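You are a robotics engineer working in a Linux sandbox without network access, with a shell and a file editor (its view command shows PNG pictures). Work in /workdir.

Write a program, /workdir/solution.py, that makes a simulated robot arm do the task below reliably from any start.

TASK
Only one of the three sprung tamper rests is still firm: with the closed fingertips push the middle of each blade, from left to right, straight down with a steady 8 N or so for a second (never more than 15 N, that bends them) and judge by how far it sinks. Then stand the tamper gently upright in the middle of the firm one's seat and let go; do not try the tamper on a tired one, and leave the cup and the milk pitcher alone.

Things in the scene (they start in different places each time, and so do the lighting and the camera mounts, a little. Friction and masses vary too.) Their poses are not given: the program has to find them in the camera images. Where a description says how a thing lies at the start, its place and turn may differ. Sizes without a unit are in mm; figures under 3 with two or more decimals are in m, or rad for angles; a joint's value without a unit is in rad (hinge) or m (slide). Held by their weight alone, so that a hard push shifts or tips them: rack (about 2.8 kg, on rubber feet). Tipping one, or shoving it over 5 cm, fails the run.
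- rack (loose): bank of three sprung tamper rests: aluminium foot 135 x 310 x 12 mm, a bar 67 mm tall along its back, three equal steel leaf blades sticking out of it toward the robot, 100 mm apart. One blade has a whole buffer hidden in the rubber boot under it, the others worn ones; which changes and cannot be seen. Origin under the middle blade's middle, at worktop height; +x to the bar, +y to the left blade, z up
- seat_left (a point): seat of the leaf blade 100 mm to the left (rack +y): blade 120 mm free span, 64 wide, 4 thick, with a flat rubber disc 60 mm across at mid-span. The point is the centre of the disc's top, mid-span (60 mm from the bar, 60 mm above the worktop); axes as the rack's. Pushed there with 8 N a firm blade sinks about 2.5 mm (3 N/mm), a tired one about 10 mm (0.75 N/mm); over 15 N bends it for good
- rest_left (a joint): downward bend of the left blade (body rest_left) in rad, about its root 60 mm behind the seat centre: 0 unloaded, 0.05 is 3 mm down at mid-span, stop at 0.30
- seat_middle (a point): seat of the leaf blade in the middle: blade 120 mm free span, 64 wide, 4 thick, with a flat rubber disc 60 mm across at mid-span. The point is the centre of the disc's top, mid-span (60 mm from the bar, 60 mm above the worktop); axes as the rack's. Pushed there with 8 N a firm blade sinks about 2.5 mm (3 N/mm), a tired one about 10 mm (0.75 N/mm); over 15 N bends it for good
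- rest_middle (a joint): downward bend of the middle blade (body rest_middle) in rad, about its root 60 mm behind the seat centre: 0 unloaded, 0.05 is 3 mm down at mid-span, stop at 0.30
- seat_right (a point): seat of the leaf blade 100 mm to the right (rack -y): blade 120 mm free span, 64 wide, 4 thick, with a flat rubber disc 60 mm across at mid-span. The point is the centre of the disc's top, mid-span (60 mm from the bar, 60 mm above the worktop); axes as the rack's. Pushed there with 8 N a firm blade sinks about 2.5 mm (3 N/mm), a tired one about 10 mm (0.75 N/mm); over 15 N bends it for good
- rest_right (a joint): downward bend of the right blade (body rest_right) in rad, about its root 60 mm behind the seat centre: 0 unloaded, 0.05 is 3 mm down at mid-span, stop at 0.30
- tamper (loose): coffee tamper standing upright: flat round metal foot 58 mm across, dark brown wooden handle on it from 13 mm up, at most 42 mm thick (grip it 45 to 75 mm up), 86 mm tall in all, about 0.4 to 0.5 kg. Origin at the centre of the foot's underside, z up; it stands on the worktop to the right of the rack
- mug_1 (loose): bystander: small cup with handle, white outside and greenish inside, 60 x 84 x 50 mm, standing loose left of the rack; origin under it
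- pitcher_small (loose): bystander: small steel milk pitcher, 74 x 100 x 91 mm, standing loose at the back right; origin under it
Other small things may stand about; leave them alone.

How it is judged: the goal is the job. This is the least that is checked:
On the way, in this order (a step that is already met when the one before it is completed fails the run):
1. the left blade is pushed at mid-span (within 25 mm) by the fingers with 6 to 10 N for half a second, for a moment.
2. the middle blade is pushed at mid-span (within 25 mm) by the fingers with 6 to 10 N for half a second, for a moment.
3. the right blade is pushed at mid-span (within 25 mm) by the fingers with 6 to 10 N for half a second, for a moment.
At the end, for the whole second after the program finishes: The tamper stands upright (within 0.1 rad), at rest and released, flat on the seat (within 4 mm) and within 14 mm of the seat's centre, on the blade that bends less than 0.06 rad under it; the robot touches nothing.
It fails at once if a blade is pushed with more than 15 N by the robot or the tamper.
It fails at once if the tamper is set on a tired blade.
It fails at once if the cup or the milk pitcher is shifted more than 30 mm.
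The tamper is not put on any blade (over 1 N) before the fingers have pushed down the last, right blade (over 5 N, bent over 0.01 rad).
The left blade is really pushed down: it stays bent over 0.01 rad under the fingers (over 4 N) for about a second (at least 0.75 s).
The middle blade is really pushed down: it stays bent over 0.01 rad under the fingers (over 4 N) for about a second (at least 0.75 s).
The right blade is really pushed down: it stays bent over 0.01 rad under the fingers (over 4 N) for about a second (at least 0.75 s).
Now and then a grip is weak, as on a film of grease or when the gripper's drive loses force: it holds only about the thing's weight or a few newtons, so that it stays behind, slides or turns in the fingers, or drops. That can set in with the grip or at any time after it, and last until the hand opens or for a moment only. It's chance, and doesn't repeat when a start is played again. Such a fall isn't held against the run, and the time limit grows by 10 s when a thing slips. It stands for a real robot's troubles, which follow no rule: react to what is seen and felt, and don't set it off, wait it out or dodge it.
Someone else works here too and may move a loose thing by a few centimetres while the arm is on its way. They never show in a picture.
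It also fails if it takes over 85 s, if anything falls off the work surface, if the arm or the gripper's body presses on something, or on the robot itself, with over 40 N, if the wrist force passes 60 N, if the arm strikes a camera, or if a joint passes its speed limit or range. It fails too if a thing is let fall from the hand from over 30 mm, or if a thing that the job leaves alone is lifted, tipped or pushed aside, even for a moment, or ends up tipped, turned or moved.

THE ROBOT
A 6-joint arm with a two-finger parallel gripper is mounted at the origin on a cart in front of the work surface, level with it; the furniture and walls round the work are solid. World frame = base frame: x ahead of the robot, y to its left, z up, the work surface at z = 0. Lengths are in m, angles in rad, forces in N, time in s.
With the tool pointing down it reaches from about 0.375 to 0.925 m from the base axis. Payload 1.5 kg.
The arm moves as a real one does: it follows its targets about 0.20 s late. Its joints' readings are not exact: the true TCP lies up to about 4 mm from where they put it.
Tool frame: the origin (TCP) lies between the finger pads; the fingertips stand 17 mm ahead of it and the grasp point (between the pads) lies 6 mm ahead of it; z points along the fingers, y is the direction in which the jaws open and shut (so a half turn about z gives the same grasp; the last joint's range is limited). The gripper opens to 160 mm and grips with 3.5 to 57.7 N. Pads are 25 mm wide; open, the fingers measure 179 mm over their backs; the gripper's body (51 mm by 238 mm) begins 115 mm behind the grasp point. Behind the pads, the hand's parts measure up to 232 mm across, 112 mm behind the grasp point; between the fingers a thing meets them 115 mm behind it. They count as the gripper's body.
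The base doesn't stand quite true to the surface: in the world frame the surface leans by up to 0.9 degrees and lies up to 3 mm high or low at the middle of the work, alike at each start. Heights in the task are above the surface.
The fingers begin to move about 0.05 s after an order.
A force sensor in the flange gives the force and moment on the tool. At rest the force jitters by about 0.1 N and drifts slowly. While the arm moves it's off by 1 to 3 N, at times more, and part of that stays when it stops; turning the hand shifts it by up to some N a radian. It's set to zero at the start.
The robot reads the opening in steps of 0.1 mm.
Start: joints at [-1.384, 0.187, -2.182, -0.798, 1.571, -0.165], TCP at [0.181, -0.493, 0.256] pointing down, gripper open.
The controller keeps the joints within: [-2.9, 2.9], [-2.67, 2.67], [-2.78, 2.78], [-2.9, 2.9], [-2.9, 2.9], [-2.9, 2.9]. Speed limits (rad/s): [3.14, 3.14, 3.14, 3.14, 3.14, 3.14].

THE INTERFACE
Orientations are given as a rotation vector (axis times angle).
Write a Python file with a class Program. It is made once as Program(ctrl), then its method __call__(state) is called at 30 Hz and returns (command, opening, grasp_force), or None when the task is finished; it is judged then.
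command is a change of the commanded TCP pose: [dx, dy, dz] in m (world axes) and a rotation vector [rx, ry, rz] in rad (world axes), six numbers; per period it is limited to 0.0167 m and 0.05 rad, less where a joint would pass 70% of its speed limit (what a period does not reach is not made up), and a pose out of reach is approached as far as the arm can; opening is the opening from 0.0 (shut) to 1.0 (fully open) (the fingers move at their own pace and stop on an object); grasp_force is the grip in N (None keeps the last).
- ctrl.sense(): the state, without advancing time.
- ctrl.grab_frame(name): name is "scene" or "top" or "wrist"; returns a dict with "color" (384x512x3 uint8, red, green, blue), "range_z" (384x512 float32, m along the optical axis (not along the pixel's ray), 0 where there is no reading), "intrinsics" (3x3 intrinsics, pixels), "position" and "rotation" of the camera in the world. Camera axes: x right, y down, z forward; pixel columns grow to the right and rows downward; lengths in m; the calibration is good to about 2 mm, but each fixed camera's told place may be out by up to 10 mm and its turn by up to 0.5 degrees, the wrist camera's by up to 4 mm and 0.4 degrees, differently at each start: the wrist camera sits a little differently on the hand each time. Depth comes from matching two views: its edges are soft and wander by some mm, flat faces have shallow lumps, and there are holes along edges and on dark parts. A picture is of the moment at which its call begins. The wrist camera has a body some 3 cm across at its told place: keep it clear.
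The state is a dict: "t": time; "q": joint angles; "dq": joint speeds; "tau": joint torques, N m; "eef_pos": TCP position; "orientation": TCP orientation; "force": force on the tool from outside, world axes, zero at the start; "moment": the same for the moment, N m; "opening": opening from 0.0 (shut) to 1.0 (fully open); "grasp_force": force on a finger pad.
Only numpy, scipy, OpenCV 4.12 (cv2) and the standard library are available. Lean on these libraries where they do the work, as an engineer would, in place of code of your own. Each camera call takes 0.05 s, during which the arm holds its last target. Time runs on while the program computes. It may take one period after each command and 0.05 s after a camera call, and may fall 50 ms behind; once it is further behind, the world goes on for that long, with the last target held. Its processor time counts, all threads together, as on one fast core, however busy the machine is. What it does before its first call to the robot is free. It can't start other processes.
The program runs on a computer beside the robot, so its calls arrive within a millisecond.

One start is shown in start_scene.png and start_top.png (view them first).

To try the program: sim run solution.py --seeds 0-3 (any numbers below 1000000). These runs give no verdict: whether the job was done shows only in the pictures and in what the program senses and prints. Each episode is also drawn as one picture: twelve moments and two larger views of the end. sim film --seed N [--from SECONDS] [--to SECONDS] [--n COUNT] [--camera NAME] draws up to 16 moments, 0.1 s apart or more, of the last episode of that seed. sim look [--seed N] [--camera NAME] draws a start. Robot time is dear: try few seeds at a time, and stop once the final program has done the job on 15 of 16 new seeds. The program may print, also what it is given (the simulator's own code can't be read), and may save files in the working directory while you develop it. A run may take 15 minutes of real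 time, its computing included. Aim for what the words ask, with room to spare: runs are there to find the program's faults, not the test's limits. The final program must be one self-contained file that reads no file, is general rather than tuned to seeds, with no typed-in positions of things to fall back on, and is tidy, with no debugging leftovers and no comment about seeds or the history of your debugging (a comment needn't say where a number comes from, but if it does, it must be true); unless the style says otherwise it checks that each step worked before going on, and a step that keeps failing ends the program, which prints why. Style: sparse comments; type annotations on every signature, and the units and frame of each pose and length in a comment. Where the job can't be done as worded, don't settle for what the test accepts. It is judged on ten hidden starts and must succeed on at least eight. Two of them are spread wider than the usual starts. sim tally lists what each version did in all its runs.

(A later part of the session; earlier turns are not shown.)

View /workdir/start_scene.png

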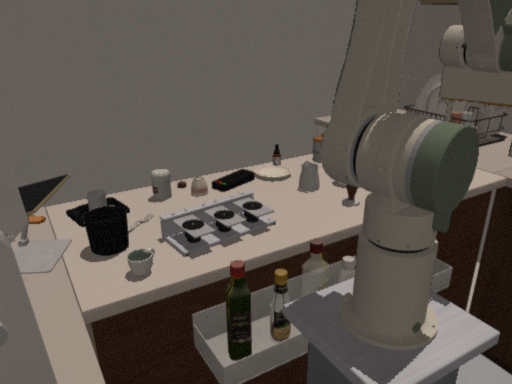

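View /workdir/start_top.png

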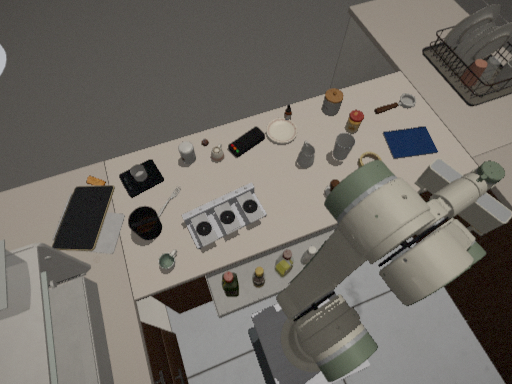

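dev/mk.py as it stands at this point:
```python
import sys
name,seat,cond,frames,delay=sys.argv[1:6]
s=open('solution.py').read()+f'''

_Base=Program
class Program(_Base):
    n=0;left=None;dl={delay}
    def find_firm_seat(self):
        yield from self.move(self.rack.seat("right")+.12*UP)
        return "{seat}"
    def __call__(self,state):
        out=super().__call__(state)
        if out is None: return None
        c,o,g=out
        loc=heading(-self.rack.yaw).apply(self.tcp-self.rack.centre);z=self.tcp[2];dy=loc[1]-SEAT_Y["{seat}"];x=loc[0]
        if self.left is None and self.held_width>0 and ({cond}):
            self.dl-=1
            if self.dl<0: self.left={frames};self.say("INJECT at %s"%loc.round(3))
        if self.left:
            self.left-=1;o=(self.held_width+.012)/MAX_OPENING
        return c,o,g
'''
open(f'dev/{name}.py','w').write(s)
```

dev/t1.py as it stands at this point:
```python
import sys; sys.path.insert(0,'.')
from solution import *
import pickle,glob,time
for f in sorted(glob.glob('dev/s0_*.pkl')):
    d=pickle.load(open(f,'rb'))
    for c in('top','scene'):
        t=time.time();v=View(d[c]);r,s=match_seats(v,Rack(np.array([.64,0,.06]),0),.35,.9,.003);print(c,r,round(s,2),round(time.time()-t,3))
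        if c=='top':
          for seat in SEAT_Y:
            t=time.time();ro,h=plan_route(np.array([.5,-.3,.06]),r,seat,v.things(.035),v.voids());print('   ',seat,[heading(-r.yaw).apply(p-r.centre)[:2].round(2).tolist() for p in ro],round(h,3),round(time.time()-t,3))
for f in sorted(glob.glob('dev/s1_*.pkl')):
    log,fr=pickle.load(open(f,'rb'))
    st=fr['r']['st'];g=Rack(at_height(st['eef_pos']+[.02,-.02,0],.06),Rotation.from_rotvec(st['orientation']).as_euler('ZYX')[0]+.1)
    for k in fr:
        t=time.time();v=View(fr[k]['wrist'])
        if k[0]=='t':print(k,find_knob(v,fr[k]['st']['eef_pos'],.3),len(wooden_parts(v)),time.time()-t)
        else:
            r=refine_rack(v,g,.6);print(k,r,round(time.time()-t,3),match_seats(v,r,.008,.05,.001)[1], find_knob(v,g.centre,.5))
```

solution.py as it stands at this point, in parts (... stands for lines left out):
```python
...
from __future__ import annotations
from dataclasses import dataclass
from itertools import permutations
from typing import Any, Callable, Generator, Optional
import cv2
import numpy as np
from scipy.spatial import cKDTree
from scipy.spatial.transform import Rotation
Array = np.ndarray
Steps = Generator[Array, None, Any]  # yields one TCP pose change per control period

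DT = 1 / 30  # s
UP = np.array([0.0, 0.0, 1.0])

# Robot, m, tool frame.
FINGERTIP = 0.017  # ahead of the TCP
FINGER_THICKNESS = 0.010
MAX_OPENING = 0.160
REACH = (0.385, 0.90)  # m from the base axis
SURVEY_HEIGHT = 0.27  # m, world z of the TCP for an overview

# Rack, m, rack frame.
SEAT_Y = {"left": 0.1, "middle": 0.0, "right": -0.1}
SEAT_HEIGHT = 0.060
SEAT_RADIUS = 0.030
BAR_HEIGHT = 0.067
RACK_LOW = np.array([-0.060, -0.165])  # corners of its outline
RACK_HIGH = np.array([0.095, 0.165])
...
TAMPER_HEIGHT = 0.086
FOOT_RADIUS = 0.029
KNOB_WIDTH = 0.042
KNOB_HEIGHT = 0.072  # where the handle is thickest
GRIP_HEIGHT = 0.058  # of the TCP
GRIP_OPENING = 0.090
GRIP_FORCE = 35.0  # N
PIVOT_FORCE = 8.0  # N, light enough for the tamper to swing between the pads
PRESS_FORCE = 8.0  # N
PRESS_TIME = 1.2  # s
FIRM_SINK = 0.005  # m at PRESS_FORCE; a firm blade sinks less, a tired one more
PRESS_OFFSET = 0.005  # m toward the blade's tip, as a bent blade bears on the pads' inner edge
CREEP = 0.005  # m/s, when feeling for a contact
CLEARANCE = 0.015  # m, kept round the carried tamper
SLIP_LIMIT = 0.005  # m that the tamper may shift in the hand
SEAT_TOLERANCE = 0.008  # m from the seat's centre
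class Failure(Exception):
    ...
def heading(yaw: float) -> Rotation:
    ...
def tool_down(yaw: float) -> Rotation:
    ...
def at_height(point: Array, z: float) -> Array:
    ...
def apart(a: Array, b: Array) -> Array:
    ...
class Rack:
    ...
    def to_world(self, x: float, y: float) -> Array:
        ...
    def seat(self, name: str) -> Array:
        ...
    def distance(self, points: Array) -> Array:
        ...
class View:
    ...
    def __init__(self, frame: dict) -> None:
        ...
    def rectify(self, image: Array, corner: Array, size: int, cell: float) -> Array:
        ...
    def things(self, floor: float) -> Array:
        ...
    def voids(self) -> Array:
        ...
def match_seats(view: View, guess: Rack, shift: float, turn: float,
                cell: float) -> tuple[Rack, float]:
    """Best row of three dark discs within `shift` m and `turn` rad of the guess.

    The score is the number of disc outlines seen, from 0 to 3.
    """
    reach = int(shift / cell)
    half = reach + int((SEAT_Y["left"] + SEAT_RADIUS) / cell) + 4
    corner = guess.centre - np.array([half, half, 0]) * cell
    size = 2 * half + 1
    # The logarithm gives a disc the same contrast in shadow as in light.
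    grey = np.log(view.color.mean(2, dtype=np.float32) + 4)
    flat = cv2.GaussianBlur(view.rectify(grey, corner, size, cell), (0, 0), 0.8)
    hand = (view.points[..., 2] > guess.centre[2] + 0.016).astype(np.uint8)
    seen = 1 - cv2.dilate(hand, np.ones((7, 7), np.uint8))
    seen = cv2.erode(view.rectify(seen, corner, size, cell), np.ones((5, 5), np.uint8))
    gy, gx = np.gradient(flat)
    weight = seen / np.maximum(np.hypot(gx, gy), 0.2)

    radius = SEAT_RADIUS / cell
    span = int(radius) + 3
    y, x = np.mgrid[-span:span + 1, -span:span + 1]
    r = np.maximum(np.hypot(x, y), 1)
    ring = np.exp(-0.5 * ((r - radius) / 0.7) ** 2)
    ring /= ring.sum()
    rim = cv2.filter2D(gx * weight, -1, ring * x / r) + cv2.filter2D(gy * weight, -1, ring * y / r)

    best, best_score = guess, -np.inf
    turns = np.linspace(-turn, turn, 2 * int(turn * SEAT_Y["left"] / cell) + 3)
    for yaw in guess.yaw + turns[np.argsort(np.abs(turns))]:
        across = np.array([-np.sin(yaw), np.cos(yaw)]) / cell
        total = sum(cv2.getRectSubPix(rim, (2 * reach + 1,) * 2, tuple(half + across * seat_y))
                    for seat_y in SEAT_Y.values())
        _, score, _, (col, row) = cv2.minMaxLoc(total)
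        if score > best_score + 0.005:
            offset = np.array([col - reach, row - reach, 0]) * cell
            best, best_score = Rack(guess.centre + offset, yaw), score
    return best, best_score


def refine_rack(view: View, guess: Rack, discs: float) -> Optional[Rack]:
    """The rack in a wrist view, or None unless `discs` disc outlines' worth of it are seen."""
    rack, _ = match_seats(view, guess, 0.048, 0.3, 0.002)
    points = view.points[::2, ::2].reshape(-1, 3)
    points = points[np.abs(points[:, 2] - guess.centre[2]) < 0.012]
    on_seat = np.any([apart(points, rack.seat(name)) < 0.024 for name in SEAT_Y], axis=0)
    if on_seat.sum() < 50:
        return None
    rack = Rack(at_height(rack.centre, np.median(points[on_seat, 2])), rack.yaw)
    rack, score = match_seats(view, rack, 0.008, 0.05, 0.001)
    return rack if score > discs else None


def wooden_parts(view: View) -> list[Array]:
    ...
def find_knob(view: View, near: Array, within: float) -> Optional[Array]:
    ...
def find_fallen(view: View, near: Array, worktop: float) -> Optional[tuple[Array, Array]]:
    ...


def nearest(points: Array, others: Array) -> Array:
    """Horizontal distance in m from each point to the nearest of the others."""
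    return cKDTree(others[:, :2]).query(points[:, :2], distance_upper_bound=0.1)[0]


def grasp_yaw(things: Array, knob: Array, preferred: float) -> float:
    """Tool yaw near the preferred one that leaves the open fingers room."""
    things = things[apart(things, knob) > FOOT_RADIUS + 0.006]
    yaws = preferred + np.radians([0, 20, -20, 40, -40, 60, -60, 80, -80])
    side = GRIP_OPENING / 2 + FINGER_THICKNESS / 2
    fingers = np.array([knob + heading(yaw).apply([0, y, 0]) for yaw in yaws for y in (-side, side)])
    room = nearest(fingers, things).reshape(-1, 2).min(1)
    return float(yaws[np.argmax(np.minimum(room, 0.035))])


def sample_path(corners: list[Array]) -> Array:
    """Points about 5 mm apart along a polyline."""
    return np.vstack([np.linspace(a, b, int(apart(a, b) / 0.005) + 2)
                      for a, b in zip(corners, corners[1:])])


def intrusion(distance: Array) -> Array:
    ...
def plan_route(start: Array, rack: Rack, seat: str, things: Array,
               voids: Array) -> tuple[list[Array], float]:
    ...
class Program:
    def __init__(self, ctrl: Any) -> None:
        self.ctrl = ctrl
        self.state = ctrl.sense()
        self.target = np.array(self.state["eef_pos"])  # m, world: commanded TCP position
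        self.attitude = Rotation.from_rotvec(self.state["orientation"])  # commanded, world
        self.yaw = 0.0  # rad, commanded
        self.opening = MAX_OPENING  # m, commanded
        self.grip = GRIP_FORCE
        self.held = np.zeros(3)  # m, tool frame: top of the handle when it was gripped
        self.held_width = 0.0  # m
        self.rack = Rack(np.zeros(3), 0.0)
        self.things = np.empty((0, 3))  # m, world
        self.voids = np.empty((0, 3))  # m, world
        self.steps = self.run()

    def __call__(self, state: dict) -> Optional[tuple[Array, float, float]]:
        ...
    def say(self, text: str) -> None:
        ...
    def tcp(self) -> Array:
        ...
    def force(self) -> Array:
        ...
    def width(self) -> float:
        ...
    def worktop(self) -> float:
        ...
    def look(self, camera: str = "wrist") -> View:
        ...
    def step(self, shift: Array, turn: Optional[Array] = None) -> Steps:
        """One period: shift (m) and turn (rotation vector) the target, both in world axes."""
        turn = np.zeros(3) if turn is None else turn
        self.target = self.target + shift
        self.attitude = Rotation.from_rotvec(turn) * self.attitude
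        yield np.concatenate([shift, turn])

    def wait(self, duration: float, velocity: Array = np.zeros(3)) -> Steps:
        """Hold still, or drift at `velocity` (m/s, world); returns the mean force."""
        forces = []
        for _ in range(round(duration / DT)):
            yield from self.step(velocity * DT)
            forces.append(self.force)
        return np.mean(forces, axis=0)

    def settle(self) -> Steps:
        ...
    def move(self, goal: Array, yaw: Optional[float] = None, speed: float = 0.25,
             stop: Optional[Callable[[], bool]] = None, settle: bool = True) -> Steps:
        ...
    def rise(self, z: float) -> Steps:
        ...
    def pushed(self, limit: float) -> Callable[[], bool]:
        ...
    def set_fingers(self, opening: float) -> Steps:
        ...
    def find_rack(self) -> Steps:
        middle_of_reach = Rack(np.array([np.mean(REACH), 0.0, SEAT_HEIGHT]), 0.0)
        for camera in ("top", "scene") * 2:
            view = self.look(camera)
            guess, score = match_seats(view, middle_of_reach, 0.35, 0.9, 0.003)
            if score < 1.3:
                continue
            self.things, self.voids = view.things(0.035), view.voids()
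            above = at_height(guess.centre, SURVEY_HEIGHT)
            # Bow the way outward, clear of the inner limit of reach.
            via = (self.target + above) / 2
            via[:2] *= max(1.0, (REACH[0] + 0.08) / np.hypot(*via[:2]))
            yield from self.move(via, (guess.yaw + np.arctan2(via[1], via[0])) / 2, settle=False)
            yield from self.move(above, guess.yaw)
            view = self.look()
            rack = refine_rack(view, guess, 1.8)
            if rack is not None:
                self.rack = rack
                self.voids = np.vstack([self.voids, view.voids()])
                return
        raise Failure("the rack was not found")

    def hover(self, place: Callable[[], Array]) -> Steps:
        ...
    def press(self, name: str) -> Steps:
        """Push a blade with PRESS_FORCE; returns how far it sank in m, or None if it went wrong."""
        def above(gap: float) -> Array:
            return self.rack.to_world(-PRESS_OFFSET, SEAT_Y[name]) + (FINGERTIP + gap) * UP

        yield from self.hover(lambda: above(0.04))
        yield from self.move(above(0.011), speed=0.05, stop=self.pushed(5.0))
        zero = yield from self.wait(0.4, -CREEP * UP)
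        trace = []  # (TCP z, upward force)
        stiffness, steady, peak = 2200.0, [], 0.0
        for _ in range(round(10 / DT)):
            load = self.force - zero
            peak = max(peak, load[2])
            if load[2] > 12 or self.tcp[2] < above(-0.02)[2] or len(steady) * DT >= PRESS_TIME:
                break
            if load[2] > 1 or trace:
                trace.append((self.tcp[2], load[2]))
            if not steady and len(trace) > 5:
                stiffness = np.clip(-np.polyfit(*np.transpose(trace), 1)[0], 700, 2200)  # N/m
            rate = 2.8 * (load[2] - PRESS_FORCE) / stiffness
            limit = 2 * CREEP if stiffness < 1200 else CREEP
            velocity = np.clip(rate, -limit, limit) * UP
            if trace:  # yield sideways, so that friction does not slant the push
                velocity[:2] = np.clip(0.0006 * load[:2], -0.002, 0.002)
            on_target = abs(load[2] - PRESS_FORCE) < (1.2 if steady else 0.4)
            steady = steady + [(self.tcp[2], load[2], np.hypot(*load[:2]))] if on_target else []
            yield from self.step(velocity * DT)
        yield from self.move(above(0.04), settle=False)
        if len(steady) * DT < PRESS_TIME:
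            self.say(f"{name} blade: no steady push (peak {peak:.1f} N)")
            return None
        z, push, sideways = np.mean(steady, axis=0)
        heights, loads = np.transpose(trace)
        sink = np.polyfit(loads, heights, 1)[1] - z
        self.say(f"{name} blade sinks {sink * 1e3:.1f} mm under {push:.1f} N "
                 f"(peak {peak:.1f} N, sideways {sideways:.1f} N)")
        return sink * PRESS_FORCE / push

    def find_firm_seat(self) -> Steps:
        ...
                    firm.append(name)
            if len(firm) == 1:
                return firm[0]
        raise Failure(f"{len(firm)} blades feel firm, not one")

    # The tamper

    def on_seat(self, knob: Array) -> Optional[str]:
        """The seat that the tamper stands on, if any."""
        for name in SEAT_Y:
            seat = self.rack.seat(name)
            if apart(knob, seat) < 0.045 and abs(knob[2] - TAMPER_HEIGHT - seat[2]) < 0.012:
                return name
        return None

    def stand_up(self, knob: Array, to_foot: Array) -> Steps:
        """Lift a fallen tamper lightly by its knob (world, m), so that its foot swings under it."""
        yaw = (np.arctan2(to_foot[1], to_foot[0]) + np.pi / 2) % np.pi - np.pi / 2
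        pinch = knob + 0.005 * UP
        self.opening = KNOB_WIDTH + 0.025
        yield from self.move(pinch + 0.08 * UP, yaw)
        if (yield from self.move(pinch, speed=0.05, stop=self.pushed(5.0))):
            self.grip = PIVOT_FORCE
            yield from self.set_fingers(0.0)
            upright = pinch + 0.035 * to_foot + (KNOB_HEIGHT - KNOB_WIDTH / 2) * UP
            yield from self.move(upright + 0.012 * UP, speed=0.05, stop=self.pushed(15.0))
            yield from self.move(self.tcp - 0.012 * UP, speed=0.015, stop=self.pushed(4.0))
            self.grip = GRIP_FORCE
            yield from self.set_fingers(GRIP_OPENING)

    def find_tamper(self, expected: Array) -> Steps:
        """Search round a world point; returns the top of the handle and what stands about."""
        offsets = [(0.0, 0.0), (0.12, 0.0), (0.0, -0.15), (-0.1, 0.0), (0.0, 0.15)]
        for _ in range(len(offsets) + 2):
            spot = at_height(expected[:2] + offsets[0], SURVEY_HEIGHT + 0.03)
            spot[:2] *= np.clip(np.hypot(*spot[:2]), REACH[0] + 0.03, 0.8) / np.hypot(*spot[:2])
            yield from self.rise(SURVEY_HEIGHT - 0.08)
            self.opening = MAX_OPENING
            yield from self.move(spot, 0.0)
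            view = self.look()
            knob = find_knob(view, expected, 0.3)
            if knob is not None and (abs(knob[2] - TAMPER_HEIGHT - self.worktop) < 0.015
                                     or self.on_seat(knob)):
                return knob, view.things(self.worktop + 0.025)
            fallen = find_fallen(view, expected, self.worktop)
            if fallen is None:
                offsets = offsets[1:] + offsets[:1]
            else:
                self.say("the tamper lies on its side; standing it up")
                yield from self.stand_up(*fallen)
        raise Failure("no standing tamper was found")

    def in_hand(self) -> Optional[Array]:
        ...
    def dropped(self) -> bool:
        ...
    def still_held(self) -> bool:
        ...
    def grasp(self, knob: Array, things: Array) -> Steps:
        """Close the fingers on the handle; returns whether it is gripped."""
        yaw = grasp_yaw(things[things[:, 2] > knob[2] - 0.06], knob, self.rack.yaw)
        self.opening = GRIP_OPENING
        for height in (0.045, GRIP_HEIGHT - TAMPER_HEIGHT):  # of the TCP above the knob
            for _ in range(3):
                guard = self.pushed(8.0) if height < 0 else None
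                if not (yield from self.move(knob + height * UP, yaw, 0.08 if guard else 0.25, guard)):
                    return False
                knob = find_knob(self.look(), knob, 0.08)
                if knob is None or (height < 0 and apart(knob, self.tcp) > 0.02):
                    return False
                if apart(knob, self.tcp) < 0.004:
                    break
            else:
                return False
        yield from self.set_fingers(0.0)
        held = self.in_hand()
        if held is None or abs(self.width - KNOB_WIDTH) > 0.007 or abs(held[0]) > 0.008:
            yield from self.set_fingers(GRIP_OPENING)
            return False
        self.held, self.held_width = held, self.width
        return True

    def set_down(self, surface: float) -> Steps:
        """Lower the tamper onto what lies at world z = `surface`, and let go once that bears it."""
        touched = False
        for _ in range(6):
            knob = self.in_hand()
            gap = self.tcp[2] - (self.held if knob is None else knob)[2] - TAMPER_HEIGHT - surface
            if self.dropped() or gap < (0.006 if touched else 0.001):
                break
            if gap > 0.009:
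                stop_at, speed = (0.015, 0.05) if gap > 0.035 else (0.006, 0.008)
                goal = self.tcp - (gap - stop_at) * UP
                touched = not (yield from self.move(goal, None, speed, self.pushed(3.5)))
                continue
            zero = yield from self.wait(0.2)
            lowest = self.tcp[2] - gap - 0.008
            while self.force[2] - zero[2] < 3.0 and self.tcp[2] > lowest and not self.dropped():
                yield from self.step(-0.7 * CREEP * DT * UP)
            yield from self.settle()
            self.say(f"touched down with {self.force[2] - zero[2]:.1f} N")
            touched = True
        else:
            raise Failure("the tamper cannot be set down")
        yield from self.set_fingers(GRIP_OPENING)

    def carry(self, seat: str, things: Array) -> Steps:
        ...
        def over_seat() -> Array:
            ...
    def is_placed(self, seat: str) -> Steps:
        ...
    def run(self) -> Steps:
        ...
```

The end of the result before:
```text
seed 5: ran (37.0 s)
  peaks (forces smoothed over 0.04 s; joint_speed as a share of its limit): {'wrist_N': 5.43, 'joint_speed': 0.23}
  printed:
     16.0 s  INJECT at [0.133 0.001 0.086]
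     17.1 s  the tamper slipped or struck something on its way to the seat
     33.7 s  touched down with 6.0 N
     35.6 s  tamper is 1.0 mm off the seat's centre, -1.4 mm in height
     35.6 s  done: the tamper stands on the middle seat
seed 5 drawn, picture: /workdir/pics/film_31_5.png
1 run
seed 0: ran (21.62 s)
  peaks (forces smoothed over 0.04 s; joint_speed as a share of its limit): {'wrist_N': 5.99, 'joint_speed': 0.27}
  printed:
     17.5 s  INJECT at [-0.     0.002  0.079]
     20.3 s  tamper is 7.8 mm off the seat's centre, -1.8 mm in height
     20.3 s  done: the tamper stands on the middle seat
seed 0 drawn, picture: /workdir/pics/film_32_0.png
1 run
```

```bash
cd /workdir; python3 dev/mk.py f_a middle "z>.12 and abs(dy)<.02 and 0<x<.122" 8 0; sim run dev/f_a.py --seeds 5,0
```

```text
seed 5: ran (48.53 s)
  peaks (forces smoothed over 0.04 s; joint_speed as a share of its limit): {'wrist_N': 5.49, 'joint_speed': 0.23}
  printed:
     16.1 s  INJECT at [0.119 0.001 0.087]
     17.2 s  the tamper slipped or struck something on its way to the seat
     22.0 s  the tamper lies on its side; standing it up
     45.2 s  touched down with 6.6 N
     47.2 s  tamper is 0.7 mm off the seat's centre, -1.5 mm in height
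     47.2 s  done: the tamper stands on the middle seat
seed 0: stopped at 24.96 s: the force at the wrist passed 60 N (24.96 s)
  peaks (forces smoothed over 0.04 s; joint_speed as a share of its limit): {'wrist_N': 62.18, 'joint_speed': 0.27}
  printed:
     16.3 s  INJECT at [0.119 0.001 0.079]
     17.4 s  the tamper slipped or struck something on its way to the seat
     22.2 s  the tamper lies on its side; standing it up
seed 0 drawn, picture: /workdir/pics/film_34_0.png
seed 5 drawn, picture: /workdir/pics/film_34_5.png
2 run
```

View /workdir/pics/film_34_0.png

```bash
cd /workdir; sim film --seed 5 --from 22 --to 32 --n 12 --camera wrist
```

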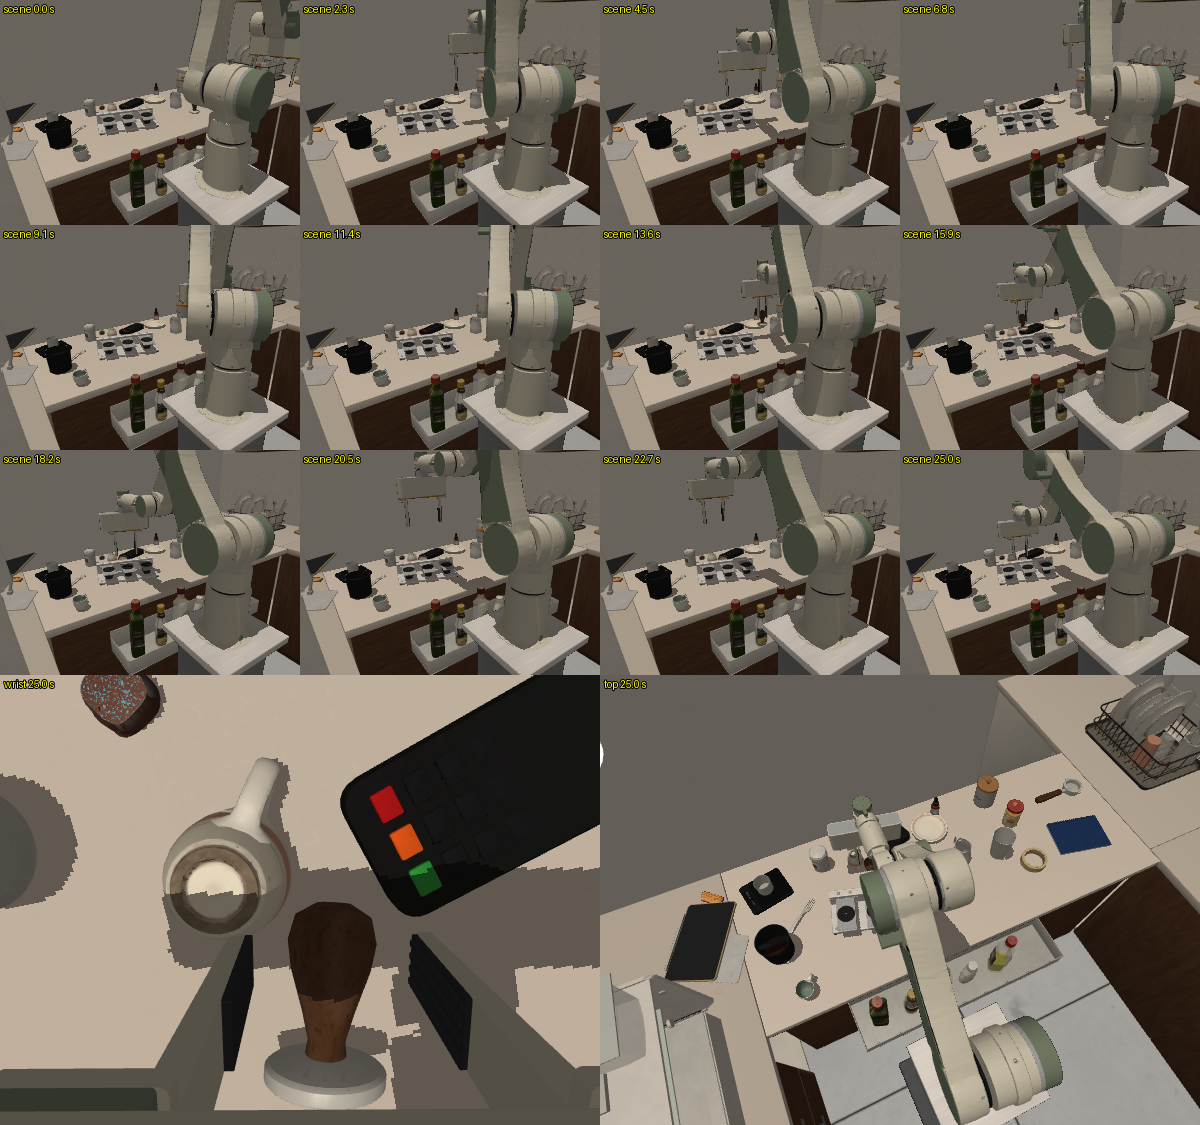

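```text
picture: /workdir/pics/part_0_5.png
```

```bash
cd /workdir; python3 - <<'E'
s=open('solution.py').read()
def rep(a,b):
    global s
    assert s.count(a)==1,a
    s=s.replace(a,b)
def between(a,b,new):
    global s
    i=s.index(a);j=s.index(b,i);s=s[:i]+new+s[j:]
between("    best, best_score = guess, -np.inf","def refine_rack",'''    fits = []
    for change in np.linspace(-turn, turn, 2 * int(turn * SEAT_Y["left"] / cell) + 3):
        yaw = guess.yaw + change
        across = np.array([-np.sin(yaw), np.cos(yaw)]) / cell
        total = sum(cv2.getRectSubPix(rim, (2 * reach + 1,) * 2, tuple(half + across * seat_y))
                    for seat_y in SEAT_Y.values())
        _, score, _, (col, row) = cv2.minMaxLoc(total)
        fits.append((Rack(guess.centre + np.array([col - reach, row - reach, 0]) * cell, yaw), score))
    # A single disc says nothing of the yaw, so lean toward the guess.
    return max(fits, key=lambda fit: fit[1] - 0.6 * abs(fit[0].yaw - guess.yaw))


''')
between("def grasp_yaw","def sample_path",'''def finger_room(things: Array, centre: Array, yaw: float, opening: float) -> float:
    """Horizontal gap in m between the things and the fingers, with the TCP at world `centre`."""
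    side = (opening + FINGER_THICKNESS) / 2
    local = np.abs(heading(-yaw).apply(things - centre)[:, :2])
    outside = np.abs(local - [0.0, side]) - np.array([PAD_WIDTH, FINGER_THICKNESS]) / 2
    return float(np.linalg.norm(np.maximum(outside, 0), axis=1).min(initial=0.025))


''')
rep("FINGER_THICKNESS = 0.010\n","FINGER_THICKNESS = 0.010\nPAD_WIDTH = 0.025\n")
rep('''        yaw = grasp_yaw(things[things[:, 2] > knob[2] - 0.06], knob, self.rack.yaw)
''','''        things = things[(things[:, 2] > knob[2] - 0.055) & (apart(things, knob) > FOOT_RADIUS + 0.006)]
        yaw = max(self.rack.yaw + np.radians([0, 20, -20, 40, -40, 60, -60, 80, -80]),
                  key=lambda yaw: finger_room(things, knob, yaw, GRIP_OPENING))
''')
rep("0.08 if guard else 0.25","0.06 if guard else 0.25")
between("    def on_seat(","            self.grip = PIVOT_FORCE",'''    def is_standing(self, knob: Array) -> bool:
        """Whether a handle's top (world, m) is at the height of a tamper on the worktop or rack."""
        level = self.rack.centre[2] if self.rack.distance(knob) == 0 else self.worktop
        return abs(knob[2] - TAMPER_HEIGHT - level) < 0.015

    def stand_up(self, knob: Array, to_foot: Array, view: View) -> Steps:
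        """Lift a fallen tamper lightly by its knob (world, m), so that its foot swings under it."""
        yaw = (np.arctan2(to_foot[1], to_foot[0]) + np.pi / 2) % np.pi - np.pi / 2
        opening = KNOB_WIDTH + 0.02
        things = view.things(knob[2] - 0.012)
        things = things[np.abs(np.cross(things - knob, to_foot)[:, 2]) > FOOT_RADIUS + 0.003]
        pinch = max((knob + shift * to_foot + 0.005 * UP for shift in (0.0, 0.007, 0.014)),
                    key=lambda pinch: finger_room(things, pinch, yaw, opening))
        if finger_room(things, pinch, yaw, opening) < 0.004:
            raise Failure("the fallen tamper lies too close to other things to be gripped")
        self.opening = opening
        yield from self.move(pinch + 0.07 * UP, yaw)
        if (yield from self.move(pinch, speed=0.025, stop=self.pushed(4.0))):
''')
rep('''            self.grip = GRIP_FORCE
            yield from self.set_fingers(GRIP_OPENING)''','''            self.grip = GRIP_FORCE
            yield from self.set_fingers(opening)''')
rep('''(abs(knob[2] - TAMPER_HEIGHT - self.worktop) < 0.015
                                     or self.on_seat(knob)):''',"self.is_standing(knob):")
rep("self.stand_up(*fallen)","self.stand_up(*fallen, view)")
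rep('''            if load[2] > 1 or trace:
                trace.append((self.tcp[2], load[2]))
            if not steady and len(trace) > 5:''','''            trace = trace + [(self.tcp[2], load[2])] if load[2] > 1 else []
            if not steady and len(trace) > 5 and load[2] > 2:''')
rep('''        touched = False
''','''        tolerance = 0.001  # m; a felt contact excuses a larger seen gap
''')
rep("gap < (0.006 if touched else 0.001)","gap < tolerance")
rep('''                touched = not (yield from self.move(goal, None, speed, self.pushed(3.5)))
''','''                if not (yield from self.move(goal, None, speed, self.pushed(3.5))):
                    tolerance = 0.005
''')
rep('''            self.say(f"touched down with {self.force[2] - zero[2]:.1f} N")
            touched = True
''','''            borne = self.force[2] - zero[2]
            if borne > 2.0:
                self.say(f"touched down with {borne:.1f} N")
                tolerance = 0.010
''')
rep('''        view = self.look()
        self.rack = refine_rack(view, self.rack, 0.6) or self.rack
''','''        if apart(self.tcp, self.rack.seat(seat)) > 0.06:
            return False
        view = self.look()
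        self.rack = refine_rack(view, self.rack, 0.6) or self.rack
''')
rep('''    def wait(self, duration: float, velocity: Array = np.zeros(3)) -> Steps:
        """Hold still, or drift at `velocity` (m/s, world); returns the mean force."""''','''    def wait(self, duration: float, descent: float = 0.0) -> Steps:
        """Hold still, or sink at `descent` m/s; returns the mean force."""''')
rep("            yield from self.step(velocity * DT)\n            forces","            yield from self.step(-descent * DT * UP)\n            forces")
rep("self.wait(0.4, -CREEP * UP)","self.wait(0.4, CREEP)")
open('solution.py','w').write(s)
E
python3 dev/t1.py | tail -20
python3 dev/mk.py f_a middle "z>.12 and abs(dy)<.02 and 0<x<.122" 8 0; sim run dev/f_a.py --seeds 5,0
```

```text
t [ 0.43252715 -0.24232909  0.09203948] 1 0.025033235549926758
r Rack(centre=array([0.47423638, 0.05886902, 0.06462322]), yaw=np.float64(0.04777269287695673)) 0.03 2.7458488941192627 None
r2 Rack(centre=array([0.47523638, 0.05886902, 0.06504982]), yaw=np.float64(0.04777269287695673)) 0.029 2.4789879322052 None
h1 Rack(centre=array([0.47523638, 0.05786902, 0.06511279]), yaw=np.float64(0.04777269287695673)) 0.028 1.5978705883026123 None
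p1 Rack(centre=array([0.47623638, 0.05786902, 0.06473078]), yaw=np.float64(0.05402269287695674)) 0.028 1.1768410205841064 None
h0 Rack(centre=array([0.47523638, 0.05786902, 0.06532076]), yaw=np.float64(0.04777269287695673)) 0.031 2.4729936122894287 None
p0 Rack(centre=array([0.47623638, 0.05786902, 0.06524744]), yaw=np.float64(0.056106026210290066)) 0.029 1.933451533317566 None
h-1 Rack(centre=array([0.47523638, 0.05786902, 0.06555077]), yaw=np.float64(0.04777269287695673)) 0.026 1.6050238609313965 None
p-1 Rack(centre=array([0.47623638, 0.05786902, 0.06546497]), yaw=np.float64(0.04777269287695673)) 0.029 1.427661657333374 None
t2 [ 0.43902907 -0.2428766   0.09206337] 1 0.014905929565429688
t [ 0.53231251 -0.34180456  0.08847562] 2 0.01362752914428711
r Rack(centre=array([0.57521172, 0.07686074, 0.06204565]), yaw=np.float64(-0.28544567416935684)) 0.029 2.843700885772705 None
r2 Rack(centre=array([0.57521172, 0.07686074, 0.06244647]), yaw=np.float64(-0.28544567416935684)) 0.028 2.5423998832702637 None
h1 Rack(centre=array([0.57621172, 0.07586074, 0.06227769]), yaw=np.float64(-0.28544567416935684)) 0.028 1.6543718576431274 None
p1 Rack(centre=array([0.57621172, 0.07586074, 0.06216839]), yaw=np.float64(-0.29377900750269015)) 0.029 1.1444472074508667 None
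h0 Rack(centre=array([0.57621172, 0.07686074, 0.06271837]), yaw=np.float64(-0.28544567416935684)) 0.03 2.5257930755615234 None
p0 Rack(centre=array([0.57621172, 0.07586074, 0.06277461]), yaw=np.float64(-0.28544567416935684)) 0.03 2.2087392807006836 None
h-1 Rack(centre=array([0.57521172, 0.07686074, 0.06322839]), yaw=np.float64(-0.28544567416935684)) 0.032 1.6576218605041504 None
p-1 Rack(centre=array([0.57521172, 0.07686074, 0.06321038]), yaw=np.float64(-0.2750290075026901)) 0.031 1.4879200458526611 None
t2 [ 0.5328663  -0.34229279  0.08874275] 1 0.012483835220336914
seed 5: ran (50.07 s)
  peaks (forces smoothed over 0.04 s; joint_speed as a share of its limit): {'wrist_N': 5.48, 'joint_speed': 0.23}
  printed:
     16.4 s  INJECT at [0.119 0.001 0.087]
     17.5 s  the tamper slipped or struck something on its way to the seat
     22.2 s  the tamper lies on its side; standing it up
     46.7 s  touched down with 5.6 N
     48.7 s  tamper is 0.9 mm off the seat's centre, -1.5 mm in height
     48.7 s  done: the tamper stands on the middle seat
seed 0: ran (23.87 s)
  peaks (forces smoothed over 0.04 s; joint_speed as a share of its limit): {'wrist_N': 5.99, 'joint_speed': 0.41}
  printed:
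     16.6 s  INJECT at [0.119 0.001 0.078]
     17.7 s  the tamper slipped or struck something on its way to the seat
     22.5 s  the tamper lies on its side; standing it up
     22.5 s  giving up: the fallen tamper lies too close to other things to be gripped
seed 0 drawn, picture: /workdir/pics/film_36_0.png
seed 5 drawn, picture: /workdir/pics/film_36_5.png
2 run
```

```bash
cd /workdir; sed -n 120,600p solution.py; awk 'length>102' solution.py
```

```text
        """World points of what stands on the worktop and rises above world z = `floor`."""
        points = self.points[::2, ::2].reshape(-1, 3)
        return points[(points[:, 2] > floor) & (points[:, 2] < 0.19)]

    def voids(self) -> Array:
        """World points at worktop level where the camera sees that there is no worktop."""
        points = self.points[::3, ::3].reshape(-1, 3)
        rays = points[points[:, 2] < -0.06] - self.origin
        return self.origin - rays * (self.origin[2] / rays[:, 2:])


def match_seats(view: View, guess: Rack, shift: float, turn: float,
                cell: float) -> tuple[Rack, float]:
    """Best row of three dark discs within `shift` m and `turn` rad of the guess.

    The score is the number of disc outlines seen, from 0 to 3.
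    """
    reach = int(shift / cell)
    half = reach + int((SEAT_Y["left"] + SEAT_RADIUS) / cell) + 4
    corner = guess.centre - np.array([half, half, 0]) * cell
    size = 2 * half + 1
    # The logarithm gives a disc the same contrast in shadow as in light.
    grey = np.log(view.color.mean(2, dtype=np.float32) + 4)
    flat = cv2.GaussianBlur(view.rectify(grey, corner, size, cell), (0, 0), 0.8)
    hand = (view.points[..., 2] > guess.centre[2] + 0.016).astype(np.uint8)
    seen = 1 - cv2.dilate(hand, np.ones((7, 7), np.uint8))
    seen = cv2.erode(view.rectify(seen, corner, size, cell), np.ones((5, 5), np.uint8))
    gy, gx = np.gradient(flat)
    weight = seen / np.maximum(np.hypot(gx, gy), 0.2)

    radius = SEAT_RADIUS / cell
    span = int(radius) + 3
    y, x = np.mgrid[-span:span + 1, -span:span + 1]
    r = np.maximum(np.hypot(x, y), 1)
    ring = np.exp(-0.5 * ((r - radius) / 0.7) ** 2)
    ring /= ring.sum()
    rim = cv2.filter2D(gx * weight, -1, ring * x / r) + cv2.filter2D(gy * weight, -1, ring * y / r)

    fits = []
    for change in np.linspace(-turn, turn, 2 * int(turn * SEAT_Y["left"] / cell) + 3):
        yaw = guess.yaw + change
        across = np.array([-np.sin(yaw), np.cos(yaw)]) / cell
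        total = sum(cv2.getRectSubPix(rim, (2 * reach + 1,) * 2, tuple(half + across * seat_y))
                    for seat_y in SEAT_Y.values())
        _, score, _, (col, row) = cv2.minMaxLoc(total)
        fits.append((Rack(guess.centre + np.array([col - reach, row - reach, 0]) * cell, yaw), score))
    # A single disc says nothing of the yaw, so lean toward the guess.
    return max(fits, key=lambda fit: fit[1] - 0.6 * abs(fit[0].yaw - guess.yaw))


def refine_rack(view: View, guess: Rack, discs: float) -> Optional[Rack]:
    """The rack in a wrist view, or None unless `discs` disc outlines' worth of it are seen."""
    rack, _ = match_seats(view, guess, 0.048, 0.3, 0.002)
    points = view.points[::2, ::2].reshape(-1, 3)
    points = points[np.abs(points[:, 2] - guess.centre[2]) < 0.012]
    on_seat = np.any([apart(points, rack.seat(name)) < 0.024 for name in SEAT_Y], axis=0)
    if on_seat.sum() < 50:
        return None
    rack = Rack(at_height(rack.centre, np.median(points[on_seat, 2])), rack.yaw)
    rack, score = match_seats(view, rack, 0.008, 0.05, 0.001)
    return rack if score > discs else None


def wooden_parts(view: View) -> list[Array]:
    """World points of each dark brown blob above the worktop."""
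    color = cv2.blur(view.color.astype(np.float32), (3, 3)) + 0.5
    color /= np.percentile(color[::8, ::8], 70, axis=(0, 1))
    red, green, blue = np.moveaxis(color, -1, 0)
    brown = (red > 1.2 * green) & (red < 2.3 * green) & (red > 1.35 * blue) & (green < 0.6)
    brown = cv2.morphologyEx(brown.astype(np.uint8), cv2.MORPH_OPEN, np.ones((5, 5), np.uint8))
    count, labels, stats, _ = cv2.connectedComponentsWithStats(brown)
    raised = view.points[..., 2] > 0.01
    parts = [view.points[(labels == i) & raised] for i in range(1, count)
             if stats[i, cv2.CC_STAT_AREA] > 300]
    return [part for part in parts if len(part) > 200]


def find_knob(view: View, near: Array, within: float) -> Optional[Array]:
    """World position of the top of the tamper's handle, at most `within` m sideways of `near`."""
    knobs = []
    for part in wooden_parts(view):
        top = np.percentile(part[:, 2], 95)
        dome = part[np.abs(part[:, 2] - top) < 0.008, :2]
        centre, sides, _ = cv2.minAreaRect(dome.astype(np.float32))
        if 0.022 < min(sides) and max(sides) < 0.050:
            knobs.append(np.array([*centre, top]))
    knobs = [knob for knob in knobs if apart(knob, near) < within]
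    return min(knobs, key=lambda knob: apart(knob, near), default=None)


def find_fallen(view: View, near: Array, worktop: float) -> Optional[tuple[Array, Array]]:
    """For a tamper on its side: world centre of its knob, and the level unit vector to its foot."""
    for part in sorted(wooden_parts(view), key=lambda part: apart(part.mean(0), near)):
        top = np.percentile(part[:, 2], 95)
        middle = part[:, :2].mean(0)
        axes = np.linalg.eigh(np.cov(part[:, :2].T))[1]
        across, along = ((part[:, :2] - middle) @ axes).T
        low, high = np.percentile(along, [1, 99])
        if not (0.05 < high - low < 0.085 and 0.03 < np.ptp(across) < 0.055
                and abs(top - KNOB_WIDTH - worktop) < 0.012 and apart(middle, near) < 0.3):
            continue
        # The handle tapers toward the foot.
        if across[along > (low + high) / 2].std() < across[along < (low + high) / 2].std():
            end, to_foot = low, axes[:, 1]
        else:
            end, to_foot = high, -axes[:, 1]
        knob = middle + end * axes[:, 1] + (TAMPER_HEIGHT - KNOB_HEIGHT) * to_foot
        return at_height(knob, top - KNOB_WIDTH / 2), at_height(to_foot, 0.0)
    return None


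def nearest(points: Array, others: Array) -> Array:
    """Horizontal distance in m from each point to the nearest of the others."""
    return cKDTree(others[:, :2]).query(points[:, :2], distance_upper_bound=0.1)[0]


def finger_room(things: Array, centre: Array, yaw: float, opening: float) -> float:
    """Horizontal gap in m between the things and the fingers, with the TCP at world `centre`."""
    side = (opening + FINGER_THICKNESS) / 2
    local = np.abs(heading(-yaw).apply(things - centre)[:, :2])
    outside = np.abs(local - [0.0, side]) - np.array([PAD_WIDTH, FINGER_THICKNESS]) / 2
    return float(np.linalg.norm(np.maximum(outside, 0), axis=1).min(initial=0.025))


def sample_path(corners: list[Array]) -> Array:
    """Points about 5 mm apart along a polyline."""
    return np.vstack([np.linspace(a, b, int(apart(a, b) / 0.005) + 2)
                      for a, b in zip(corners, corners[1:])])


def intrusion(distance: Array) -> Array:
    """0 for an obstacle well clear of the tamper's axis (m), rising to 1 for one under its foot."""
    return np.interp(distance, [FOOT_RADIUS - CLEARANCE, FOOT_RADIUS + CLEARANCE], [1, 0]) ** 2


def plan_route(start: Array, rack: Rack, seat: str, things: Array,
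               voids: Array) -> tuple[list[Array], float]:
    """Waypoints round the rack to a spot beside the seat, and the world z for the tamper's foot.

    The route keeps over bare worktop, so that a tamper that slips does not land on a tired blade.
    """
    margin = FOOT_RADIUS + CLEARANCE
    (front, right), (back, left) = RACK_LOW - margin, RACK_HIGH + margin
    corners = [rack.to_world(x, y) for x in (front, back) for y in (right, left)]
    spots = [rack.to_world(x, SEAT_Y[seat]) for x in (front, back)]
    if seat != "middle":
        spots.append(rack.to_world(0.0, left if seat == "left" else right))
    things = things[(rack.distance(things) > 0.025) & (apart(things, start) > 0.05)]
    routes = [[*via, spot] for n in range(3) for via in permutations(corners, n) for spot in spots]
    paths = [sample_path([start, *route, rack.seat(seat)]) for route in routes]
    points = np.vstack(paths)
    radius = np.hypot(points[:, 0], points[:, 1])
    cost = (1 + 30 * intrusion(rack.distance(points)) + 60 * intrusion(nearest(points, things))
            + 60 * intrusion(nearest(points, voids) + 0.008)
            + 1000 * ((radius < REACH[0]) | (radius > REACH[1])))
    best = int(np.argmin(np.add.reduceat(cost, np.cumsum([0] + [len(p) for p in paths[:-1]]))))
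    beneath = things[nearest(things, paths[best]) < margin, 2]
    bar = rack.centre[2] - SEAT_HEIGHT + BAR_HEIGHT
    return routes[best], beneath.max(initial=bar) + CLEARANCE


class Program:
    def __init__(self, ctrl: Any) -> None:
        self.ctrl = ctrl
        self.state = ctrl.sense()
        self.target = np.array(self.state["eef_pos"])  # m, world: commanded TCP position
        self.attitude = Rotation.from_rotvec(self.state["orientation"])  # commanded, world
        self.yaw = 0.0  # rad, commanded
        self.opening = MAX_OPENING  # m, commanded
        self.grip = GRIP_FORCE
        self.held = np.zeros(3)  # m, tool frame: top of the handle when it was gripped
        self.held_width = 0.0  # m
        self.rack = Rack(np.zeros(3), 0.0)
        self.things = np.empty((0, 3))  # m, world
        self.voids = np.empty((0, 3))  # m, world
        self.steps = self.run()

    def __call__(self, state: dict) -> Optional[tuple[Array, float, float]]:
        self.state = state
        try:
            command = next(self.steps)
        except StopIteration:
            return None
        except Failure as failure:
            self.say(f"giving up: {failure}")
            return None
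        return command, self.opening / MAX_OPENING, self.grip

    def say(self, text: str) -> None:
        print(f"{self.state['t']:5.1f} s  {text}")

    @property
    def tcp(self) -> Array:
        return np.array(self.state["eef_pos"])

    @property
    def force(self) -> Array:
        return np.array(self.state["force"])

    @property
    def width(self) -> float:
        return self.state["opening"] * MAX_OPENING

    @property
    def worktop(self) -> float:
        """World z of the worktop at the rack, m."""
        return self.rack.centre[2] - SEAT_HEIGHT

    def look(self, camera: str = "wrist") -> View:
        return View(self.ctrl.grab_frame(camera))

    # Motion

    def step(self, shift: Array, turn: Optional[Array] = None) -> Steps:
        """One period: shift (m) and turn (rotation vector) the target, both in world axes."""
        turn = np.zeros(3) if turn is None else turn
        self.target = self.target + shift
        self.attitude = Rotation.from_rotvec(turn) * self.attitude
        yield np.concatenate([shift, turn])

    def wait(self, duration: float, descent: float = 0.0) -> Steps:
        """Hold still, or sink at `descent` m/s; returns the mean force."""
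        forces = []
        for _ in range(round(duration / DT)):
            yield from self.step(-descent * DT * UP)
            forces.append(self.force)
        return np.mean(forces, axis=0)

    def settle(self) -> Steps:
        yield from self.wait(0.3)
        for _ in range(20):
            if np.abs(self.state["dq"]).max() < 0.006:
                break
            yield from self.wait(DT)
        self.target = self.tcp
        self.attitude = Rotation.from_rotvec(self.state["orientation"])

    def move(self, goal: Array, yaw: Optional[float] = None, speed: float = 0.25,
             stop: Optional[Callable[[], bool]] = None, settle: bool = True) -> Steps:
        """Go straight to `goal` at a mean `speed` in m/s; returns False if `stop` cut it short."""
        self.yaw = self.yaw if yaw is None else yaw
        shift = goal - self.target
        turn = (tool_down(self.yaw) * self.attitude.inv()).as_rotvec()
        length = np.linalg.norm(shift)
        duration = max(length / speed, np.linalg.norm(turn) / 0.8, 2.5 * np.sqrt(length), 0.2)
        progress = (1 - np.cos(np.linspace(0, np.pi, round(duration / DT) + 1))) / 2
        for share in np.diff(progress):
            if stop is not None and stop():
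                yield from self.settle()
                return False
            yield from self.step(shift * share, turn * share)
        if settle:
            yield from self.settle()
        return True

    def rise(self, z: float) -> Steps:
        if self.target[2] < z:
            yield from self.move(at_height(self.target, z), settle=False)

    def pushed(self, limit: float) -> Callable[[], bool]:
        """A test for whether the force has changed by over `limit` N from now."""
        before = self.force
        return lambda: np.linalg.norm(self.force - before) > limit

    def set_fingers(self, opening: float) -> Steps:
        self.opening = opening
        yield from self.wait(0.2)
        for _ in range(30):
            before = self.width
            yield from self.wait(0.1)
            if abs(self.width - before) < 0.0003:
                break

    # The rack

    def find_rack(self) -> Steps:
        middle_of_reach = Rack(np.array([np.mean(REACH), 0.0, SEAT_HEIGHT]), 0.0)
        for camera in ("top", "scene") * 2:
            view = self.look(camera)
            guess, score = match_seats(view, middle_of_reach, 0.35, 0.9, 0.003)
            if score < 1.3:
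                continue
            self.things, self.voids = view.things(0.035), view.voids()
            above = at_height(guess.centre, SURVEY_HEIGHT)
            # Bow the way outward, clear of the inner limit of reach.
            via = (self.target + above) / 2
            via[:2] *= max(1.0, (REACH[0] + 0.08) / np.hypot(*via[:2]))
            yield from self.move(via, (guess.yaw + np.arctan2(via[1], via[0])) / 2, settle=False)
            yield from self.move(above, guess.yaw)
            view = self.look()
            rack = refine_rack(view, guess, 1.8)
            if rack is not None:
                self.rack = rack
                self.voids = np.vstack([self.voids, view.voids()])
                return
        raise Failure("the rack was not found")

    def hover(self, place: Callable[[], Array]) -> Steps:
        """Go to a TCP position that depends on the rack, and follow the rack if it has moved."""
        for _ in range(4):
            yield from self.move(place(), self.rack.yaw)
            rack = refine_rack(self.look(), self.rack, 0.6)
            if rack is None:
                yield from self.rise(SURVEY_HEIGHT)
                yield from self.find_rack()
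                continue
            self.rack = rack
            if apart(place(), self.tcp) < 0.004:
                return
        raise Failure("the rack cannot be pinned down")

    def press(self, name: str) -> Steps:
        """Push a blade with PRESS_FORCE; returns how far it sank in m, or None if it went wrong."""
        def above(gap: float) -> Array:
            return self.rack.to_world(-PRESS_OFFSET, SEAT_Y[name]) + (FINGERTIP + gap) * UP

        yield from self.hover(lambda: above(0.04))
        yield from self.move(above(0.011), speed=0.05, stop=self.pushed(5.0))
        zero = yield from self.wait(0.4, CREEP)
        trace = []  # (TCP z, upward force)
        stiffness, steady, peak = 2200.0, [], 0.0
        for _ in range(round(10 / DT)):
            load = self.force - zero
            peak = max(peak, load[2])
            if load[2] > 12 or self.tcp[2] < above(-0.02)[2] or len(steady) * DT >= PRESS_TIME:
                break
            trace = trace + [(self.tcp[2], load[2])] if load[2] > 1 else []
            if not steady and len(trace) > 5 and load[2] > 2:
                stiffness = np.clip(-np.polyfit(*np.transpose(trace), 1)[0], 700, 2200)  # N/m
            rate = 2.8 * (load[2] - PRESS_FORCE) / stiffness
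            limit = 2 * CREEP if stiffness < 1200 else CREEP
            velocity = np.clip(rate, -limit, limit) * UP
            if trace:  # yield sideways, so that friction does not slant the push
                velocity[:2] = np.clip(0.0006 * load[:2], -0.002, 0.002)
            on_target = abs(load[2] - PRESS_FORCE) < (1.2 if steady else 0.4)
            steady = steady + [(self.tcp[2], load[2], np.hypot(*load[:2]))] if on_target else []
            yield from self.step(velocity * DT)
        yield from self.move(above(0.04), settle=False)
        if len(steady) * DT < PRESS_TIME:
            self.say(f"{name} blade: no steady push (peak {peak:.1f} N)")
            return None
        z, push, sideways = np.mean(steady, axis=0)
        heights, loads = np.transpose(trace)
        sink = np.polyfit(loads, heights, 1)[1] - z
        self.say(f"{name} blade sinks {sink * 1e3:.1f} mm under {push:.1f} N "
                 f"(peak {peak:.1f} N, sideways {sideways:.1f} N)")
        return sink * PRESS_FORCE / push

    def find_firm_seat(self) -> Steps:
        self.opening = 0.0
        for _ in range(2):
            firm = []
            for name in SEAT_Y:
                sink = yield from self.press(name)
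                if sink is None:
                    sink = yield from self.press(name)
                if sink is None:
                    raise Failure(f"the {name} blade cannot be pushed steadily")
                if sink < FIRM_SINK:
                    firm.append(name)
            if len(firm) == 1:
                return firm[0]
        raise Failure(f"{len(firm)} blades feel firm, not one")

    # The tamper

    def is_standing(self, knob: Array) -> bool:
        """Whether a handle's top (world, m) is at the height of a tamper on the worktop or rack."""
        level = self.rack.centre[2] if self.rack.distance(knob) == 0 else self.worktop
        return abs(knob[2] - TAMPER_HEIGHT - level) < 0.015

    def stand_up(self, knob: Array, to_foot: Array, view: View) -> Steps:
        """Lift a fallen tamper lightly by its knob (world, m), so that its foot swings under it."""
        yaw = (np.arctan2(to_foot[1], to_foot[0]) + np.pi / 2) % np.pi - np.pi / 2
        opening = KNOB_WIDTH + 0.02
        things = view.things(knob[2] - 0.012)
        things = things[np.abs(np.cross(things - knob, to_foot)[:, 2]) > FOOT_RADIUS + 0.003]
        pinch = max((knob + shift * to_foot + 0.005 * UP for shift in (0.0, 0.007, 0.014)),
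                    key=lambda pinch: finger_room(things, pinch, yaw, opening))
        if finger_room(things, pinch, yaw, opening) < 0.004:
            raise Failure("the fallen tamper lies too close to other things to be gripped")
        self.opening = opening
        yield from self.move(pinch + 0.07 * UP, yaw)
        if (yield from self.move(pinch, speed=0.025, stop=self.pushed(4.0))):
            self.grip = PIVOT_FORCE
            yield from self.set_fingers(0.0)
            upright = pinch + 0.035 * to_foot + (KNOB_HEIGHT - KNOB_WIDTH / 2) * UP
            yield from self.move(upright + 0.012 * UP, speed=0.05, stop=self.pushed(15.0))
            yield from self.move(self.tcp - 0.012 * UP, speed=0.015, stop=self.pushed(4.0))
            self.grip = GRIP_FORCE
            yield from self.set_fingers(opening)

    def find_tamper(self, expected: Array) -> Steps:
        """Search round a world point; returns the top of the handle and what stands about."""
        offsets = [(0.0, 0.0), (0.12, 0.0), (0.0, -0.15), (-0.1, 0.0), (0.0, 0.15)]
        for _ in range(len(offsets) + 2):
            spot = at_height(expected[:2] + offsets[0], SURVEY_HEIGHT + 0.03)
            spot[:2] *= np.clip(np.hypot(*spot[:2]), REACH[0] + 0.03, 0.8) / np.hypot(*spot[:2])
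            yield from self.rise(SURVEY_HEIGHT - 0.08)
            self.opening = MAX_OPENING
            yield from self.move(spot, 0.0)
            view = self.look()
            knob = find_knob(view, expected, 0.3)
            if knob is not None and self.is_standing(knob):
                return knob, view.things(self.worktop + 0.025)
            fallen = find_fallen(view, expected, self.worktop)
            if fallen is None:
                offsets = offsets[1:] + offsets[:1]
            else:
                self.say("the tamper lies on its side; standing it up")
                yield from self.stand_up(*fallen, view)
        raise Failure("no standing tamper was found")

    def in_hand(self) -> Optional[Array]:
        """Top of the handle in m in the tool frame, if it is seen between or below the fingers."""
        knob = find_knob(self.look(), self.tcp, 0.04)
        if knob is None:
            return None
        return Rotation.from_rotvec(self.state["orientation"]).inv().apply(knob - self.tcp)

    def dropped(self) -> bool:
        return self.width < self.held_width - 0.004

    def still_held(self) -> bool:
        knob = self.in_hand()
        return (not self.dropped() and knob is not None
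                and np.linalg.norm(knob - self.held) < SLIP_LIMIT)

    def grasp(self, knob: Array, things: Array) -> Steps:
        """Close the fingers on the handle; returns whether it is gripped."""
        things = things[(things[:, 2] > knob[2] - 0.055) & (apart(things, knob) > FOOT_RADIUS + 0.006)]
        yaw = max(self.rack.yaw + np.radians([0, 20, -20, 40, -40, 60, -60, 80, -80]),
                  key=lambda yaw: finger_room(things, knob, yaw, GRIP_OPENING))
        self.opening = GRIP_OPENING
        for height in (0.045, GRIP_HEIGHT - TAMPER_HEIGHT):  # of the TCP above the knob
            for _ in range(3):
                guard = self.pushed(8.0) if height < 0 else None
                if not (yield from self.move(knob + height * UP, yaw, 0.06 if guard else 0.25, guard)):
                    return False
                knob = find_knob(self.look(), knob, 0.08)
                if knob is None or (height < 0 and apart(knob, self.tcp) > 0.02):
                    return False
                if apart(knob, self.tcp) < 0.004:
                    break
            else:
                return False
        yield from self.set_fingers(0.0)
        held = self.in_hand()
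        if held is None or abs(self.width - KNOB_WIDTH) > 0.007 or abs(held[0]) > 0.008:
            yield from self.set_fingers(GRIP_OPENING)
            return False
        self.held, self.held_width = held, self.width
        return True

    def set_down(self, surface: float) -> Steps:
        """Lower the tamper onto what lies at world z = `surface`, and let go once that bears it."""
        tolerance = 0.001  # m; a felt contact excuses a larger seen gap
        for _ in range(6):
            knob = self.in_hand()
            gap = self.tcp[2] - (self.held if knob is None else knob)[2] - TAMPER_HEIGHT - surface
            if self.dropped() or gap < tolerance:
                break
            if gap > 0.009:
                stop_at, speed = (0.015, 0.05) if gap > 0.035 else (0.006, 0.008)
                goal = self.tcp - (gap - stop_at) * UP
                if not (yield from self.move(goal, None, speed, self.pushed(3.5))):
                    tolerance = 0.005
                continue
            zero = yield from self.wait(0.2)
            lowest = self.tcp[2] - gap - 0.008
            while self.force[2] - zero[2] < 3.0 and self.tcp[2] > lowest and not self.dropped():
                yield from self.step(-0.7 * CREEP * DT * UP)
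            yield from self.settle()
            borne = self.force[2] - zero[2]
            if borne > 2.0:
                self.say(f"touched down with {borne:.1f} N")
                tolerance = 0.010
        else:
            raise Failure("the tamper cannot be set down")
        yield from self.set_fingers(GRIP_OPENING)

        things = things[(things[:, 2] > knob[2] - 0.055) & (apart(things, knob) > FOOT_RADIUS + 0.006)]
                if not (yield from self.move(knob + height * UP, yaw, 0.06 if guard else 0.25, guard)):
        self.say(f"tamper is {off * 1e3:.1f} mm off the seat's centre, {rise * 1e3:+.1f} mm in height")
```

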